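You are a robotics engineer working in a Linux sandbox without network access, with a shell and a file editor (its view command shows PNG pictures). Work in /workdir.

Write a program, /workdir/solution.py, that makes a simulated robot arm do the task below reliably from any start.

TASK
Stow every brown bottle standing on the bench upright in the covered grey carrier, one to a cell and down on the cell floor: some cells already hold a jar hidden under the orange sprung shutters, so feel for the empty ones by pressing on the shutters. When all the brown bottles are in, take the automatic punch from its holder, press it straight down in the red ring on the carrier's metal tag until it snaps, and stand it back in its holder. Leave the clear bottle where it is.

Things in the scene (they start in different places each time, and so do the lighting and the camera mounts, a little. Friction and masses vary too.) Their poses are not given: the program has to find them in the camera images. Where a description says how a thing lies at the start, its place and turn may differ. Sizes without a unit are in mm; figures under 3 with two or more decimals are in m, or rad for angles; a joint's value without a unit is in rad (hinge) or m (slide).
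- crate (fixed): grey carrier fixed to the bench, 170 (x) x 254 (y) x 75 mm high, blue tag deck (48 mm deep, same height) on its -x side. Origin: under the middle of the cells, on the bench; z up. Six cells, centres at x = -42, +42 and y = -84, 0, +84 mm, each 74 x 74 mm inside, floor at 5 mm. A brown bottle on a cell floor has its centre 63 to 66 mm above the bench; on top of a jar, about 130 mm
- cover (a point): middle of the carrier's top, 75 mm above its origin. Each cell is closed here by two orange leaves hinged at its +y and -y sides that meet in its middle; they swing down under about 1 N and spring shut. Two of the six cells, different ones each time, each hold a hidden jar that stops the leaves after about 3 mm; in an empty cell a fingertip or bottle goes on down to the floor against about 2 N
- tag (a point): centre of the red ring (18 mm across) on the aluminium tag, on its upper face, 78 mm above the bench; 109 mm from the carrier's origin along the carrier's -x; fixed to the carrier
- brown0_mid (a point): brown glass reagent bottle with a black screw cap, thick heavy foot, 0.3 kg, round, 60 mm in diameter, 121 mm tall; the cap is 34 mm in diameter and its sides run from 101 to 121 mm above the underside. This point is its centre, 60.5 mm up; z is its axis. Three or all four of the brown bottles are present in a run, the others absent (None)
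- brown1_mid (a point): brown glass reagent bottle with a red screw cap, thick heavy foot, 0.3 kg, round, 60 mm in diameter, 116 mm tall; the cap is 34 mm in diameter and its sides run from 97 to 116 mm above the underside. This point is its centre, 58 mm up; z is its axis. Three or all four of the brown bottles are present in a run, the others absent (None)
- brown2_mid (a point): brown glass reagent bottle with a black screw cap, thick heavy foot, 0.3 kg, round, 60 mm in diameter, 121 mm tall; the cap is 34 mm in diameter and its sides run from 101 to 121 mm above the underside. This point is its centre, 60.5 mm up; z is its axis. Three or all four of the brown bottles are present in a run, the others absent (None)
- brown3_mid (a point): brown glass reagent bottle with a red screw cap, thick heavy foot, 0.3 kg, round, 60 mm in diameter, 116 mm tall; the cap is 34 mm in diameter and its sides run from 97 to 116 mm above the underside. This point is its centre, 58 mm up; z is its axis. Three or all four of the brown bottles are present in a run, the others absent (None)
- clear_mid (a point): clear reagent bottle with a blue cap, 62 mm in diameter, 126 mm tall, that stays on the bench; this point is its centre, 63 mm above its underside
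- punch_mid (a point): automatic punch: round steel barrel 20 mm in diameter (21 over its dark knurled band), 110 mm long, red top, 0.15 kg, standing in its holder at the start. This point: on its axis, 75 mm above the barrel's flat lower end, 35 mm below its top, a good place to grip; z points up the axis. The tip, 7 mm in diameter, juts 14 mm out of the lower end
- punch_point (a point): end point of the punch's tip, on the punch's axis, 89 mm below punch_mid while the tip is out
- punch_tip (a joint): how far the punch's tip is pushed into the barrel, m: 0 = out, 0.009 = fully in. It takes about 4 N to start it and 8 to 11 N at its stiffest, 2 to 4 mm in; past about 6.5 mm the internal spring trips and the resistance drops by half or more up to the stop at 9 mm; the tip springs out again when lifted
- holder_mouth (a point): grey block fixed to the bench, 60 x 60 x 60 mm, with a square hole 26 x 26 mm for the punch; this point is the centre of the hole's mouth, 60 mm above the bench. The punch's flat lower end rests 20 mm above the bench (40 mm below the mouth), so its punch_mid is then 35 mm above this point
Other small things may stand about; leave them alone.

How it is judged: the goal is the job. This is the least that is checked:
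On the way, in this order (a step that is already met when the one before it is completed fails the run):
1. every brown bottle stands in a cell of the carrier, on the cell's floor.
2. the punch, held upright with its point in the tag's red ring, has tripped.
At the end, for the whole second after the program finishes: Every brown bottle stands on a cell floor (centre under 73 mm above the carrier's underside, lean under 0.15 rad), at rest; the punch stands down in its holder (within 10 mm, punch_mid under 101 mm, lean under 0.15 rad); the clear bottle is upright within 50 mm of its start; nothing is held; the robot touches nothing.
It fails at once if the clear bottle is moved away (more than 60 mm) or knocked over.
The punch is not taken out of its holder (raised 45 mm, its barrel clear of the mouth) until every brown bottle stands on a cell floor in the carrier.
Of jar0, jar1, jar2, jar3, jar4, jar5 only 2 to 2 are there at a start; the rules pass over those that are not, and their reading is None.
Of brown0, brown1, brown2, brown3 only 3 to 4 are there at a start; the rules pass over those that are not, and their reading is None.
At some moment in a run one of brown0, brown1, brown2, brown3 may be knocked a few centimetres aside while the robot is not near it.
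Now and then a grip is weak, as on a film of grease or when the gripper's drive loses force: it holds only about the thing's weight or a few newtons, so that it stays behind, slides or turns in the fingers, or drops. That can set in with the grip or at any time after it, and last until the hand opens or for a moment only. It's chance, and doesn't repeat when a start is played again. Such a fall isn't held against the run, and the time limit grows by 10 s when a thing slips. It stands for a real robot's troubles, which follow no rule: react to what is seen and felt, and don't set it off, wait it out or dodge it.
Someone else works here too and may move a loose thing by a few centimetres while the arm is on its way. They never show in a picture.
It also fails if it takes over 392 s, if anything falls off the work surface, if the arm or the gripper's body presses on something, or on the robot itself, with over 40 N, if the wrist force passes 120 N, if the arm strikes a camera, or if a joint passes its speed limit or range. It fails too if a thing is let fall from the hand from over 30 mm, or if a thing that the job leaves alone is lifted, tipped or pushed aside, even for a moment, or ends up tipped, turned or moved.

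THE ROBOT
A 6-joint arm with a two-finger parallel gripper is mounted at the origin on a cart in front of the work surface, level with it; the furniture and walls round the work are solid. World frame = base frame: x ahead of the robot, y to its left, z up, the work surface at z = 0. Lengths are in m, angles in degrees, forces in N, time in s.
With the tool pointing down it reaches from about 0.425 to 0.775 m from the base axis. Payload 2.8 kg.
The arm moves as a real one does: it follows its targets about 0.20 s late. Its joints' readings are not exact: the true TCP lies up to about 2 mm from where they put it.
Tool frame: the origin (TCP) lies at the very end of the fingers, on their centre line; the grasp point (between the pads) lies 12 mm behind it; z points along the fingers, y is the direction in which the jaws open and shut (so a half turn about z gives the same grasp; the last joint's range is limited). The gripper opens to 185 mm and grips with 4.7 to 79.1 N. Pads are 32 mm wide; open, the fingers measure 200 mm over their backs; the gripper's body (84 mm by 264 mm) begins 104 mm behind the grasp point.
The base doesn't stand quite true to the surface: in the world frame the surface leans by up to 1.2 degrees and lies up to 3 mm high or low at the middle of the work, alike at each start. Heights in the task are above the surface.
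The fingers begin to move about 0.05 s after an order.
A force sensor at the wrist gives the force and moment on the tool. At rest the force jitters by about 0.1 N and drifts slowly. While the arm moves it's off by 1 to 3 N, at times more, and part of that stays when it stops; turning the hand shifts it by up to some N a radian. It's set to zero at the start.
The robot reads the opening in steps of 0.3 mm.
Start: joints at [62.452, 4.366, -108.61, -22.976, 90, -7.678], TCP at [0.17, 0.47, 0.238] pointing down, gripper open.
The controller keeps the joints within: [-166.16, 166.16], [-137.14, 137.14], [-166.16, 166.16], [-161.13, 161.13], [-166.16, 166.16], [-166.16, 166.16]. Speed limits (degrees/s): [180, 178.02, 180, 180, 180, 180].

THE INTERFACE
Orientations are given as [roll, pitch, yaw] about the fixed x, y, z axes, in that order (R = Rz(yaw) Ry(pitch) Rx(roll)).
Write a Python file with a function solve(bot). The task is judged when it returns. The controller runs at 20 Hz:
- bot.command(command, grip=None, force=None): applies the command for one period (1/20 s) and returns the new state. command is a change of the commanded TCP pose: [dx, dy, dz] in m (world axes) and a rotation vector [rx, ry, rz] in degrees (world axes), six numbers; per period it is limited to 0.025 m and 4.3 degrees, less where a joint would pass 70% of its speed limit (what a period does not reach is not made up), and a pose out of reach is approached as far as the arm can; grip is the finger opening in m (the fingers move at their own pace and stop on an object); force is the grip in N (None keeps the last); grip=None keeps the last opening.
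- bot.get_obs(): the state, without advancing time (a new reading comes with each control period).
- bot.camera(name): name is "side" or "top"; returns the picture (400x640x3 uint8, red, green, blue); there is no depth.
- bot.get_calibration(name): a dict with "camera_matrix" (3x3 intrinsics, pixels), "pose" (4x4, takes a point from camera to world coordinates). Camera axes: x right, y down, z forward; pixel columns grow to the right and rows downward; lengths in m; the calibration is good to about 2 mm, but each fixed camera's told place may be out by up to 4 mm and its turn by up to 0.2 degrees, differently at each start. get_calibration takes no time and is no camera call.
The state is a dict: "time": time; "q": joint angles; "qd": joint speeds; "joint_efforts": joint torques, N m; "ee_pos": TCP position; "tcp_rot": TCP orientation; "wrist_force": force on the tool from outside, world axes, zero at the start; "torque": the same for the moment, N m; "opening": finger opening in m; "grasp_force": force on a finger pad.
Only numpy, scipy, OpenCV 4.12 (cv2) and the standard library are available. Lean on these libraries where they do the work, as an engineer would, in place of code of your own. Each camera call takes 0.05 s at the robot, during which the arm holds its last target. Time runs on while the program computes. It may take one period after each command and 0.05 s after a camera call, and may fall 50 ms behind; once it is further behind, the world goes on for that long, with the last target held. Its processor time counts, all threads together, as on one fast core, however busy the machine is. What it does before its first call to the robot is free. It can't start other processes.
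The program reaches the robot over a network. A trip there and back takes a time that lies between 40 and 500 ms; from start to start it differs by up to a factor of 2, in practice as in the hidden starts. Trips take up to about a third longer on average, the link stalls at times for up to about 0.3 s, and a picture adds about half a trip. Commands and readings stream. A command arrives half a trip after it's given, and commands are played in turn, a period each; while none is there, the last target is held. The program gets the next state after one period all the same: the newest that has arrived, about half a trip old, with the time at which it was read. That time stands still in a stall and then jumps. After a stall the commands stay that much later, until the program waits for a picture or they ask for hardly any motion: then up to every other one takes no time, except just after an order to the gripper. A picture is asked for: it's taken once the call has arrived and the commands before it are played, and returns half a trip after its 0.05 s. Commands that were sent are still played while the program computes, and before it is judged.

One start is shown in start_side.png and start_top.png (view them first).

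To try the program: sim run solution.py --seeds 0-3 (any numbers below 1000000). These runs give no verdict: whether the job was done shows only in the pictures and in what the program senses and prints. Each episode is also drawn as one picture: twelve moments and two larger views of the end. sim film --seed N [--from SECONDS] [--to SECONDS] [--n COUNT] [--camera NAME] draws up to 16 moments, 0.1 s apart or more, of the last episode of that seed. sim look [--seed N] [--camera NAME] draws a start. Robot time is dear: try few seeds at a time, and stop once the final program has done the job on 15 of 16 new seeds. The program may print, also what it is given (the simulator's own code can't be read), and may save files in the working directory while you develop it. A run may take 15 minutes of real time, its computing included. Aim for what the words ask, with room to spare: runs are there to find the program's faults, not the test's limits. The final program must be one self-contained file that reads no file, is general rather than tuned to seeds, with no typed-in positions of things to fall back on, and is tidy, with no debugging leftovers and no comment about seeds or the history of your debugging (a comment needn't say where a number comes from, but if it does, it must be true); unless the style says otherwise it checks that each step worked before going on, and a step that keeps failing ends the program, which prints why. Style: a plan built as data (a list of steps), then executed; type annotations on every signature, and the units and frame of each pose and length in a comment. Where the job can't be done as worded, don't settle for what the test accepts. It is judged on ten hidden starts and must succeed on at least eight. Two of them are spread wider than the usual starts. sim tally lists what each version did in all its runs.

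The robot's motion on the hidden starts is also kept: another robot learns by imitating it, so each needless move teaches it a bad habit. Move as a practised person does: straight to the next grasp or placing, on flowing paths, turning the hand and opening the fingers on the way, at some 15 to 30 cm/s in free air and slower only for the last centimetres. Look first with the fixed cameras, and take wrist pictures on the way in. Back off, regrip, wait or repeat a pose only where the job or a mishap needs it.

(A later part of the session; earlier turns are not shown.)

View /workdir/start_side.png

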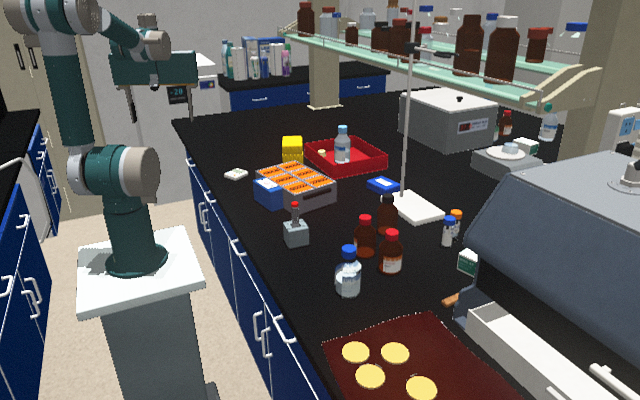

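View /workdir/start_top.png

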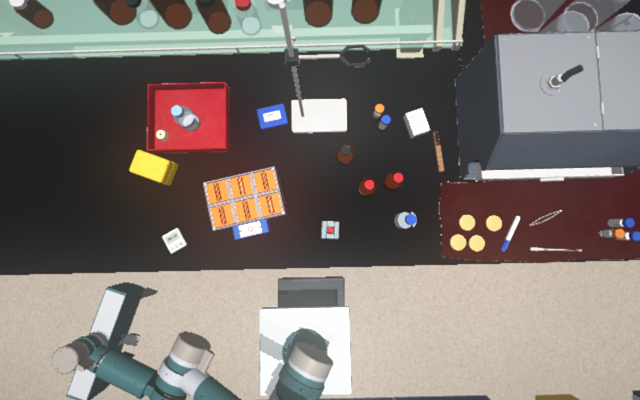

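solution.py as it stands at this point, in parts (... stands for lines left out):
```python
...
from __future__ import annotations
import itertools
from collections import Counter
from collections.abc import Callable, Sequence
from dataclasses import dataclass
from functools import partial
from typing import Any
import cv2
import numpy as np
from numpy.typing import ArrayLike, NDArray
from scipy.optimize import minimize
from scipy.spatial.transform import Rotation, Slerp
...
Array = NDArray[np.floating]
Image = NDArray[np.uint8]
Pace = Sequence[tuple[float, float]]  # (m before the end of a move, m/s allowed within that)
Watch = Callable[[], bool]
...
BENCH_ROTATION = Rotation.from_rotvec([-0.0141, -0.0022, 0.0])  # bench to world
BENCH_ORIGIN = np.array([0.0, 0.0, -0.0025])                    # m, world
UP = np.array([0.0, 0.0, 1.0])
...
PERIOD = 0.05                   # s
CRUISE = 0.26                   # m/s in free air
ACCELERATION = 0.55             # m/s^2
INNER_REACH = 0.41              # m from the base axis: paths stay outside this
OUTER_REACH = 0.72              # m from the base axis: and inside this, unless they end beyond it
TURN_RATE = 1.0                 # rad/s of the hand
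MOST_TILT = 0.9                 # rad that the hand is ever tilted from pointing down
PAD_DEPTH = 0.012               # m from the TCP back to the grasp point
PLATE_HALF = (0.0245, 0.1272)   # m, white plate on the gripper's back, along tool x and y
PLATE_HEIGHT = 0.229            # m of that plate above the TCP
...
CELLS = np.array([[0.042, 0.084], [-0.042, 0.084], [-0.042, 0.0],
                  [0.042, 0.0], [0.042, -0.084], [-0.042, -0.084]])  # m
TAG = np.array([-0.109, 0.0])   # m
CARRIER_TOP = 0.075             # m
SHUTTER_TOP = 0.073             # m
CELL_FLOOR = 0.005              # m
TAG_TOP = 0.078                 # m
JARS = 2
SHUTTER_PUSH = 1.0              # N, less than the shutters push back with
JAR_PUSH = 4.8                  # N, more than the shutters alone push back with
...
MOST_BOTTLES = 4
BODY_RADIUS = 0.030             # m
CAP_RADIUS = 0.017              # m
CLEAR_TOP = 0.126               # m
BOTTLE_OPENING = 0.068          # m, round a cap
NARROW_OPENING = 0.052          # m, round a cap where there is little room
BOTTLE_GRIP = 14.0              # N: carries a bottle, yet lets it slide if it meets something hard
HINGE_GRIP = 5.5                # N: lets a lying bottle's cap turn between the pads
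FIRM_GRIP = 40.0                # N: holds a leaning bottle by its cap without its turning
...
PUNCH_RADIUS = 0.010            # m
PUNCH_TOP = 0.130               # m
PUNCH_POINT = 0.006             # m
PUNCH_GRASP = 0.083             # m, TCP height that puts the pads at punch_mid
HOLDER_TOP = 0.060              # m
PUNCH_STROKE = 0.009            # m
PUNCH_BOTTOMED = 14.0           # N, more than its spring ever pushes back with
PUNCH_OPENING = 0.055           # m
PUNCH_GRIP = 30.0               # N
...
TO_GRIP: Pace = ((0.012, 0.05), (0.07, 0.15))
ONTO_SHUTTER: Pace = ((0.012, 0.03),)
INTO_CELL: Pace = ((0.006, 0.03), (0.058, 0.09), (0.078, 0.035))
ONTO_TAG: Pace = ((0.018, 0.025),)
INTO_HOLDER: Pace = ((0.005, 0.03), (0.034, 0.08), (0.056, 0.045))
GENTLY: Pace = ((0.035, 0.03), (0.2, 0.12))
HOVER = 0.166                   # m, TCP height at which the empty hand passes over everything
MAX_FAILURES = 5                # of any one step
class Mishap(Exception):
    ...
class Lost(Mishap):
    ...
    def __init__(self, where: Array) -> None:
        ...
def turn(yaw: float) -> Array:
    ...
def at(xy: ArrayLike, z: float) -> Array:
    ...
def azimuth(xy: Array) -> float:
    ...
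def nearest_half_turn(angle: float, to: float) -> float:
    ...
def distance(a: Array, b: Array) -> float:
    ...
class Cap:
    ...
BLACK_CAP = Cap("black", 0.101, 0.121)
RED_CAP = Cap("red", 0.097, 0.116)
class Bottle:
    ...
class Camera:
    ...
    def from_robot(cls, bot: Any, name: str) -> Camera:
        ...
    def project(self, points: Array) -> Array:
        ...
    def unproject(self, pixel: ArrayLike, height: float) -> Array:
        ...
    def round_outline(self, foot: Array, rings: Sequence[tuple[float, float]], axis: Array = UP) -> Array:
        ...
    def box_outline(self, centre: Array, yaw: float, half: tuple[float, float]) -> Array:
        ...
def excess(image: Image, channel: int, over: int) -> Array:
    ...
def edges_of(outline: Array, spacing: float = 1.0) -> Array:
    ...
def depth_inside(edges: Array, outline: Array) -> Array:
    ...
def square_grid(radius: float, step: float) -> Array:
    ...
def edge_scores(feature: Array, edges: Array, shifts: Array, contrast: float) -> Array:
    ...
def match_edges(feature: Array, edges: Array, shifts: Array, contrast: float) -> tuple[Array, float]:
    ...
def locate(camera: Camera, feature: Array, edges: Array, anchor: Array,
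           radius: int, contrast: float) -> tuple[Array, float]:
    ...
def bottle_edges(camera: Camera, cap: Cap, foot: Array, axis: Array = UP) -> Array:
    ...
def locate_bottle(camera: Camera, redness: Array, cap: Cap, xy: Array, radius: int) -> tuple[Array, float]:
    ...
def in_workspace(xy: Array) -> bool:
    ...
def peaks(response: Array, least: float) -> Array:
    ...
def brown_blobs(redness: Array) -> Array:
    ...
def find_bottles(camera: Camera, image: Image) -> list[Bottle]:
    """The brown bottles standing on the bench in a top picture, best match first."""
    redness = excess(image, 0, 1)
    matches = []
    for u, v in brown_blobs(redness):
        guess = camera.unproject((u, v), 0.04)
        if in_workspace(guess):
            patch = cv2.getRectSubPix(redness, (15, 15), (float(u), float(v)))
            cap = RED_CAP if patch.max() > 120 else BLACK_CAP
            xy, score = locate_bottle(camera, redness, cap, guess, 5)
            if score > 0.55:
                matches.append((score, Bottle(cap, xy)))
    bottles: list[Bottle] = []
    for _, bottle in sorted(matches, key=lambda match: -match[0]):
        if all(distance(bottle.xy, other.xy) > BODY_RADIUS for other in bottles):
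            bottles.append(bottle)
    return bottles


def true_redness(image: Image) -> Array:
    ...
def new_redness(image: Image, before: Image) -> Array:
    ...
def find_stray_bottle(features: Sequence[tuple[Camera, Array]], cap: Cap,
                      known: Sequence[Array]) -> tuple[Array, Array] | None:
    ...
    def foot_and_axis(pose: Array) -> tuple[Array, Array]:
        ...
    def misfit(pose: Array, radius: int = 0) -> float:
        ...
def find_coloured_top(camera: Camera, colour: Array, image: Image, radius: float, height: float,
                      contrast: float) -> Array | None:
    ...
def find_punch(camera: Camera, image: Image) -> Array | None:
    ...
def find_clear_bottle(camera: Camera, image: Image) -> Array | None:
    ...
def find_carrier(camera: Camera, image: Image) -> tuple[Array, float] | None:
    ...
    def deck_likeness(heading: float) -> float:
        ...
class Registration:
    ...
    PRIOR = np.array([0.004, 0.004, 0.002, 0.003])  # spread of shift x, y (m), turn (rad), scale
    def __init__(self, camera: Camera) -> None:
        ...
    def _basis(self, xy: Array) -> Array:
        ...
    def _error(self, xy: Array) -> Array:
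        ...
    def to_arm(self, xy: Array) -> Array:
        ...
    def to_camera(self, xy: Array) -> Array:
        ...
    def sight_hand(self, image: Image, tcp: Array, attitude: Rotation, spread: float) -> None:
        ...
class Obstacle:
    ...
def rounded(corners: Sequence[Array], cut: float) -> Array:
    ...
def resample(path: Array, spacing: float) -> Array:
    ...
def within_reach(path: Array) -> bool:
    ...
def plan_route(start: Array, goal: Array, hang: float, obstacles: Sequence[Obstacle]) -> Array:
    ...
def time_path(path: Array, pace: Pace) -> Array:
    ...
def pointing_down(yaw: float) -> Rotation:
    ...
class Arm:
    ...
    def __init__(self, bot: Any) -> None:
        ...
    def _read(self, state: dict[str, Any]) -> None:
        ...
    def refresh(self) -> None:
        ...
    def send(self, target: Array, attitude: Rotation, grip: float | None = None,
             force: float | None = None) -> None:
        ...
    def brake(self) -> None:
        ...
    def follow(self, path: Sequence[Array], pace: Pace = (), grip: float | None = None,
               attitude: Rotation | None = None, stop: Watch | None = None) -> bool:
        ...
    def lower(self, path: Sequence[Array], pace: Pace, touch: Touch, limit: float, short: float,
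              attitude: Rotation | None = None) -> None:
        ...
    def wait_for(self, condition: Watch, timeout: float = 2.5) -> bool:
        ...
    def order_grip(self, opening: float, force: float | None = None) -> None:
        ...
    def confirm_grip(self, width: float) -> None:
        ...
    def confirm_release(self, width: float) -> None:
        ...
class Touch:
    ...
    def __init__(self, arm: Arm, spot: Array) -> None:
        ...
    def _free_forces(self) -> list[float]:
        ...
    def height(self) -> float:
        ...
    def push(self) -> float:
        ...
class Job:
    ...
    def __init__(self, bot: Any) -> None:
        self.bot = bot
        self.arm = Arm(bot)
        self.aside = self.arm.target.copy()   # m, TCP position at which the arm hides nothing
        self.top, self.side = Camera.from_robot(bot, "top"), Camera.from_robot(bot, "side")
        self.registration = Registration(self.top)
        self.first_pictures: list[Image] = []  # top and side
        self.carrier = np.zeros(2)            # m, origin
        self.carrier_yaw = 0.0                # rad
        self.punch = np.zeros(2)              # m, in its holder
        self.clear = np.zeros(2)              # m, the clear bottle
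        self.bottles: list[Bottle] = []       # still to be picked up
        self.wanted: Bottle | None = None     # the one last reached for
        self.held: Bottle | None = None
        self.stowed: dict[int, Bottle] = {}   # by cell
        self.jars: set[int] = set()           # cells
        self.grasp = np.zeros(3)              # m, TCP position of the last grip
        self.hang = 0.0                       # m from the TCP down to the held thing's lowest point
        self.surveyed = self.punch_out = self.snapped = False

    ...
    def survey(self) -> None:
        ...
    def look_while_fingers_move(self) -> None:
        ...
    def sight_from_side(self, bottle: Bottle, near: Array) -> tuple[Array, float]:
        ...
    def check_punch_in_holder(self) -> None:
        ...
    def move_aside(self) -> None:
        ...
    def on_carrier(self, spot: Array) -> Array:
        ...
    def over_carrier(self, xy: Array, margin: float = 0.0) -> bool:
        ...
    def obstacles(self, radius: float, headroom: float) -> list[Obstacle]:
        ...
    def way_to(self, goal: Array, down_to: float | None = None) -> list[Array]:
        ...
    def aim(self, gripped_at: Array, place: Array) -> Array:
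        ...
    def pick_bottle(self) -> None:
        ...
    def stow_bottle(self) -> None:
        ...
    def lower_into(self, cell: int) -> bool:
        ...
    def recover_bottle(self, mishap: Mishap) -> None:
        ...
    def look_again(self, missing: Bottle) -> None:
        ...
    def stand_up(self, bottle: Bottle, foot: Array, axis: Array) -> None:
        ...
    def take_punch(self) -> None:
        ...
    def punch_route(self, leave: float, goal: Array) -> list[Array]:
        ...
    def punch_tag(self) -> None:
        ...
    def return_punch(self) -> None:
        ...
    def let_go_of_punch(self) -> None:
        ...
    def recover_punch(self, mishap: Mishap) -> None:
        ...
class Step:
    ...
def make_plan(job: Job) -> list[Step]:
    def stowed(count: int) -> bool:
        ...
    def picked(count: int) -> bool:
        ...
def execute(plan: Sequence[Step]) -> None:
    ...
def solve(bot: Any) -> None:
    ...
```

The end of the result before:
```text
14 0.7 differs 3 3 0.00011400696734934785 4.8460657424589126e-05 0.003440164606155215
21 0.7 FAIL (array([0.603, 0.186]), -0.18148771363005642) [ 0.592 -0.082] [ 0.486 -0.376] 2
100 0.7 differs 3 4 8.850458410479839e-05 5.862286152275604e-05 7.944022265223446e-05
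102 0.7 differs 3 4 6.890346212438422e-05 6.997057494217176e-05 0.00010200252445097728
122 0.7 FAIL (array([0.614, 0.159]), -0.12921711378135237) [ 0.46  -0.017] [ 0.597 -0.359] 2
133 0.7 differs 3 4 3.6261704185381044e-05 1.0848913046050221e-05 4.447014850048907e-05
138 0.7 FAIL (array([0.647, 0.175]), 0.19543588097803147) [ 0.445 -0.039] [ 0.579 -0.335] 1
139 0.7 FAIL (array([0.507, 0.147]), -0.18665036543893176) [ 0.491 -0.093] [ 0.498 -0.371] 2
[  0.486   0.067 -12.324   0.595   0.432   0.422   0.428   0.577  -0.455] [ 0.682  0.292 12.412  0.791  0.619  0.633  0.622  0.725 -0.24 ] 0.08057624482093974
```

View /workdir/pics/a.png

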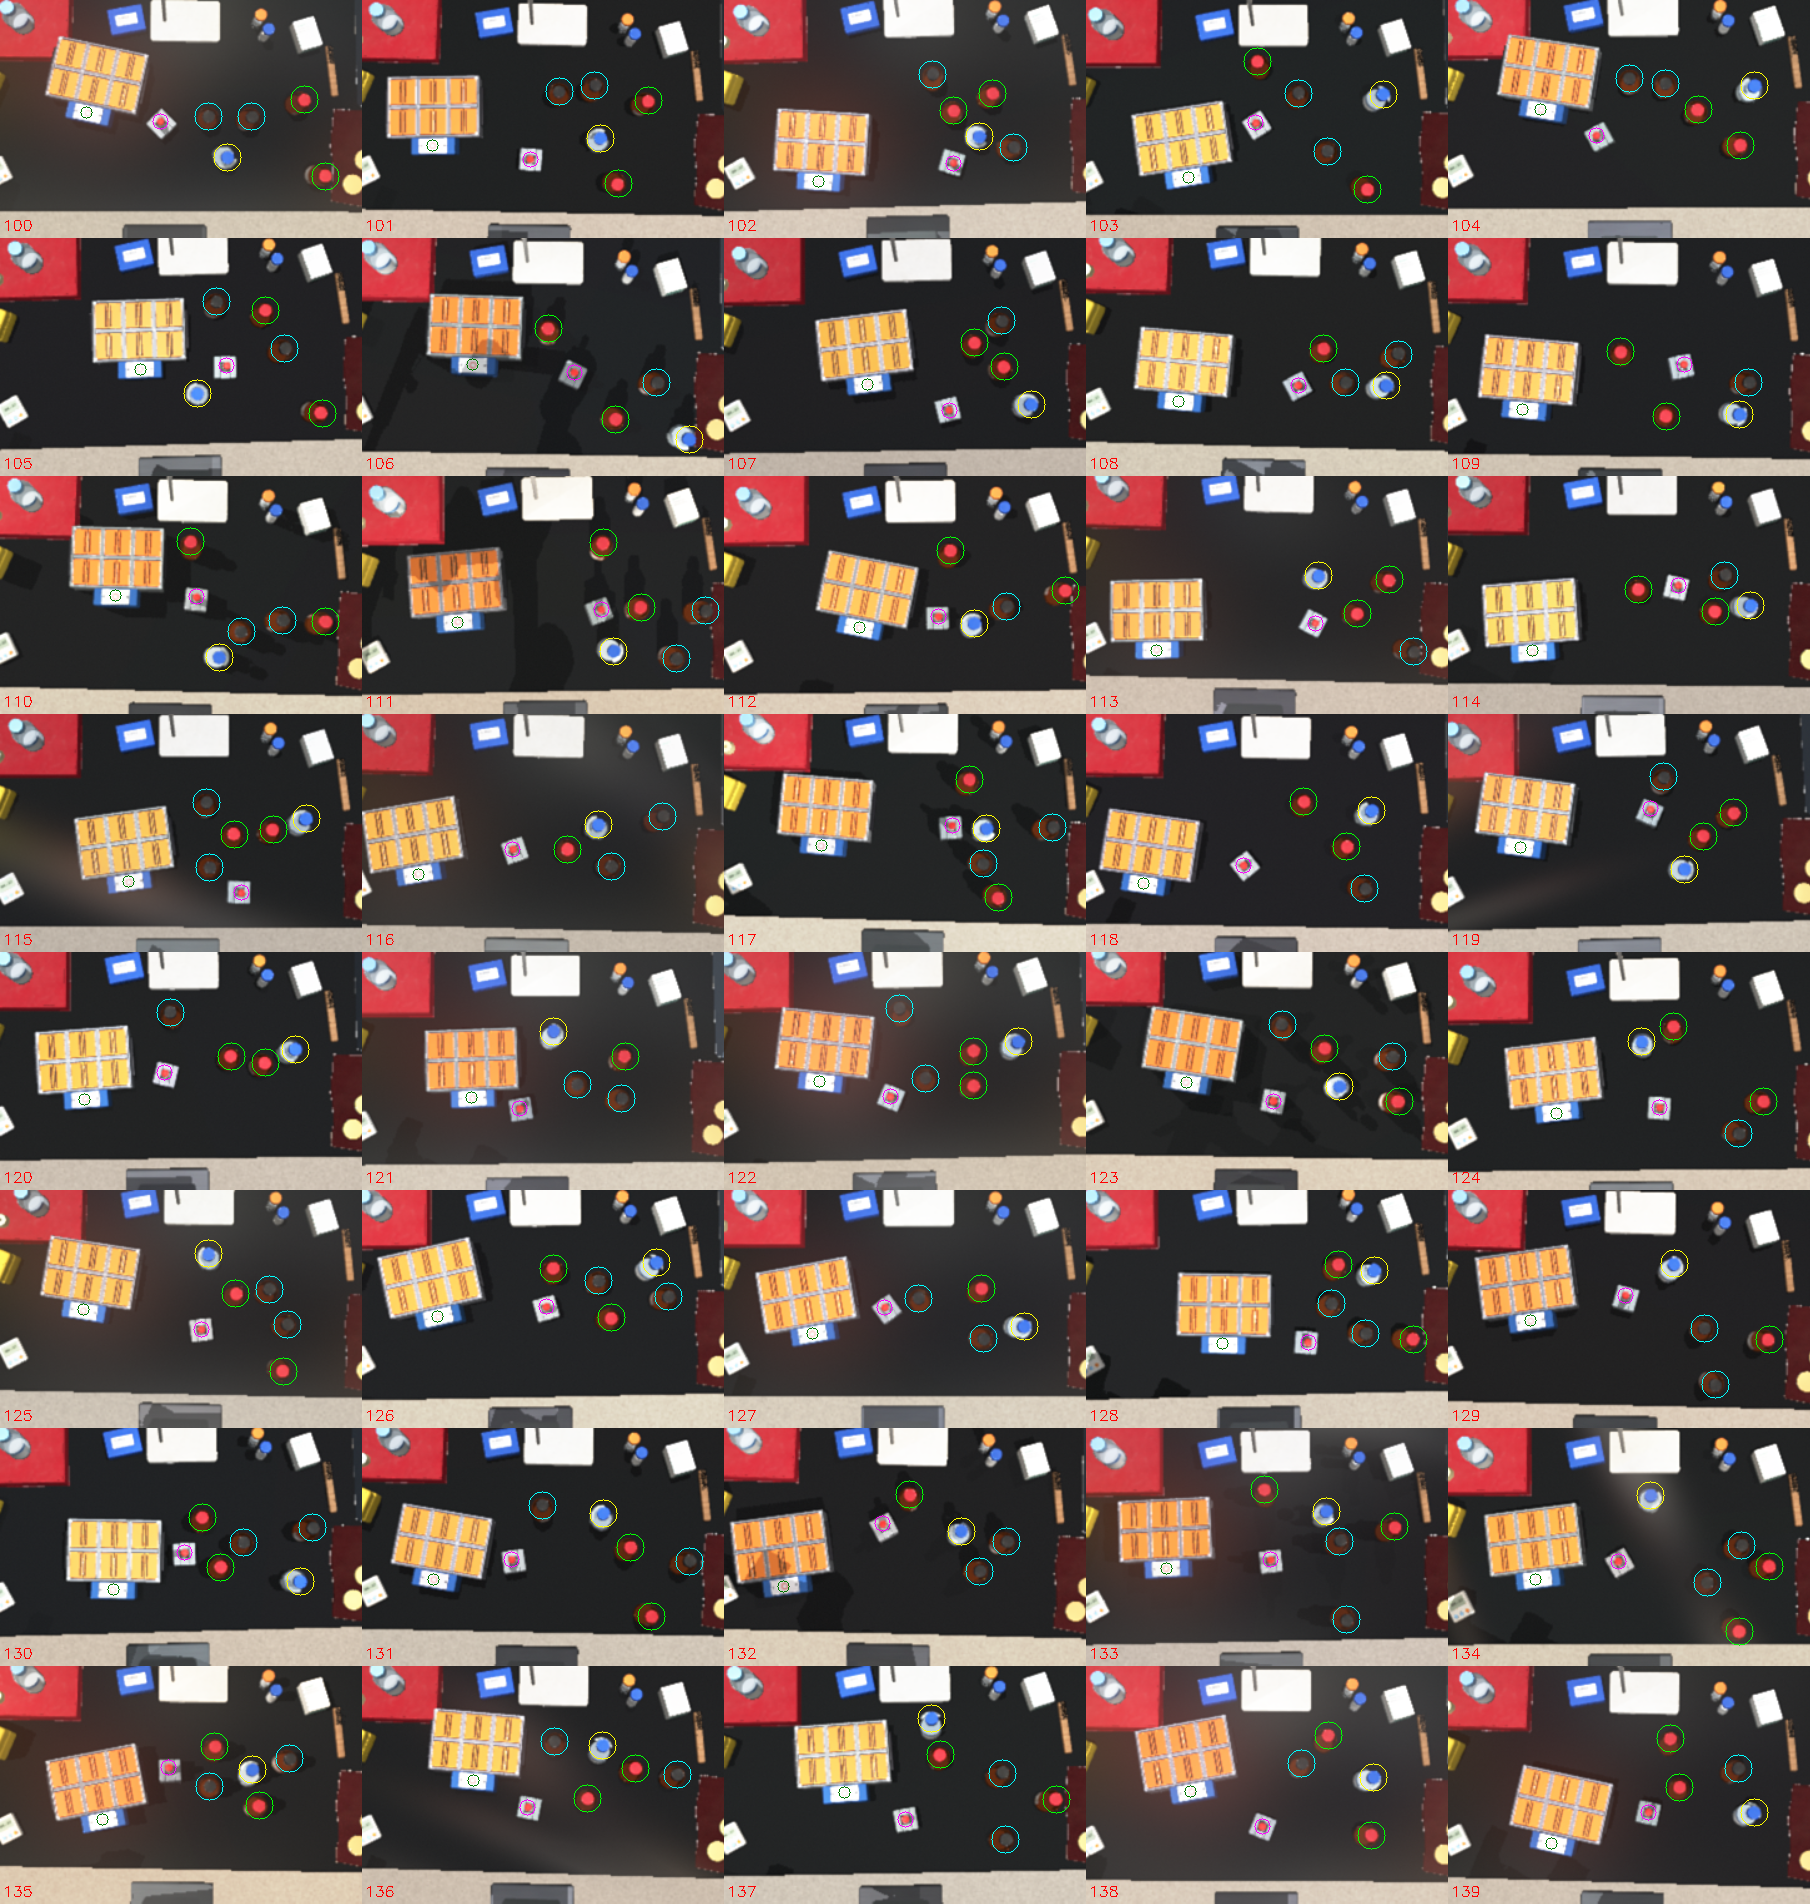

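```bash
cd /workdir; python3 - <<'E'
exec(open('/workdir/dev/ed.py').read())
between("    for u, v in brown_blobs(redness):","    bottles: list[Bottle] = []",'''    for pixel, cap in itertools.product(brown_blobs(redness), (RED_CAP, BLACK_CAP)):
        guess = camera.unproject(pixel, 0.04)
        if in_workspace(guess):
            xy, score = locate_bottle(camera, redness, cap, guess, 5)
            if score > 0.52:
                matches.append((score, Bottle(cap, xy)))
''')
rep("distance(bottle.xy, other.xy) > BODY_RADIUS for","distance(bottle.xy, other.xy) > 1.5 * BODY_RADIUS for")
save()
E
python3 dev/t8.py; cat > dev/t9.py <<'E'
import pickle,sys,time,glob; sys.path.insert(0,'/workdir')
from solution import *
class B:
    def __init__(s,c): s.c=c
    def get_calibration(s,n): return s.c
def scores(cam,im):
    red=excess(im,0,1);m=[]
    for px in brown_blobs(red):
        g=cam.unproject(px,.04)
        if in_workspace(g): m.append(max(((*locate_bottle(cam,red,c,g,5)[::-1],c.colour) for c in(RED_CAP,BLACK_CAP)),key=lambda t:t[0]))
    return m
S=[]
for f in glob.glob('/workdir/data/s*.pkl'):
    d=pickle.load(open(f,'rb'));S+=[(round(m[0],2),f[-8:],m[1].round(2),m[2]) for m in scores(Camera.from_robot(B(d['top_cal']),'top'),d['top'])]
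print(np.histogram([s[0] for s in S],np.arange(0,1,.05))[0]);print([s for s in S if .45<s[0]<.62])
E
python3 dev/t9.py
```

```text
14 0.7 differs 3 3 0.00011400696734934785 4.8460657424589126e-05 0.003440164606155215
106 0.7 differs 3 4 7.729912476115748e-05 5.870249456173558e-05 0.00011071454953465191
106 1.25 differs 3 4 9.952765699577993e-05 0.0006690872210201447 0.0001496080409691761
122 0.7 differs 3 4 7.30742881795766e-05 2.64417377431964e-05 7.671495267861605e-05
138 0.7 differs 3 4 1.5815174972266016e-05 8.156652981647894e-05 0.00012782095636211914
138 1.25 differs 3 4 0.00015974489823062255 0.0006748365038140511 0.00014691791165977183
[  0.486   0.067 -12.324   0.595   0.432   0.422   0.428   0.577  -0.455] [ 0.682  0.292 12.412  0.791  0.619  0.633  0.622  0.734 -0.24 ] 0.10599553088347118
[  0   0  16  53 104 280 289 132 135  36   8   0   1   2   9  26  73  27
  90]
[(0.47, '/s23.pkl', array([0.57, 0.31]), 'red'), (0.53, 's111.pkl', array([0.64, 0.31]), 'red'), (0.47, 's111.pkl', array([0.54, 0.3 ]), 'red'), (0.48, 's133.pkl', array([0.58, 0.34]), 'red'), (0.52, '/s14.pkl', array([0.58, 0.33]), 'red'), (0.48, '/s14.pkl', array([0.5 , 0.32]), 'red'), (0.49, 's138.pkl', array([0.7, 0.2]), 'red'), (0.53, 's138.pkl', array([0.68, 0.28]), 'red'), (0.48, 's110.pkl', array([0.7 , 0.23]), 'red'), (0.51, 's117.pkl', array([0.67, 0.29]), 'red'), (0.47, '/s17.pkl', array([0.72, 0.26]), 'red'), (0.46, 's129.pkl', array([0.69, 0.18]), 'red'), (0.47, 's129.pkl', array([0.66, 0.34]), 'red'), (0.49, 'a/s3.pkl', array([0.66, 0.27]), 'red'), (0.47, 'a/s1.pkl', array([0.53, 0.38]), 'red'), (0.5, 'a/s1.pkl', array([0.41, 0.36]), 'red'), (0.54, 's106.pkl', array([0.69, 0.22]), 'red'), (0.5, 's101.pkl', array([0.64, 0.27]), 'red'), (0.46, 's101.pkl', array([0.64, 0.35]), 'red'), (0.47, 's132.pkl', array([0.58, 0.3 ]), 'red'), (0.46, 's132.pkl', array([0.55, 0.38]), 'red'), (0.47, 's132.pkl', array([0.48, 0.28]), 'black'), (0.5, 's132.pkl', array([0.47, 0.37]), 'red'), (0.47, '/s18.pkl',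 array([0.55, 0.33]), 'red'), (0.49, '/s16.pkl', array([0.69, 0.27]), 'red'), (0.46, 's134.pkl', array([0.51, 0.31]), 'red'), (0.46, 's131.pkl', array([0.61, 0.33]), 'red'), (0.47, 's131.pkl', array([0.51, 0.35]), 'red')]
```

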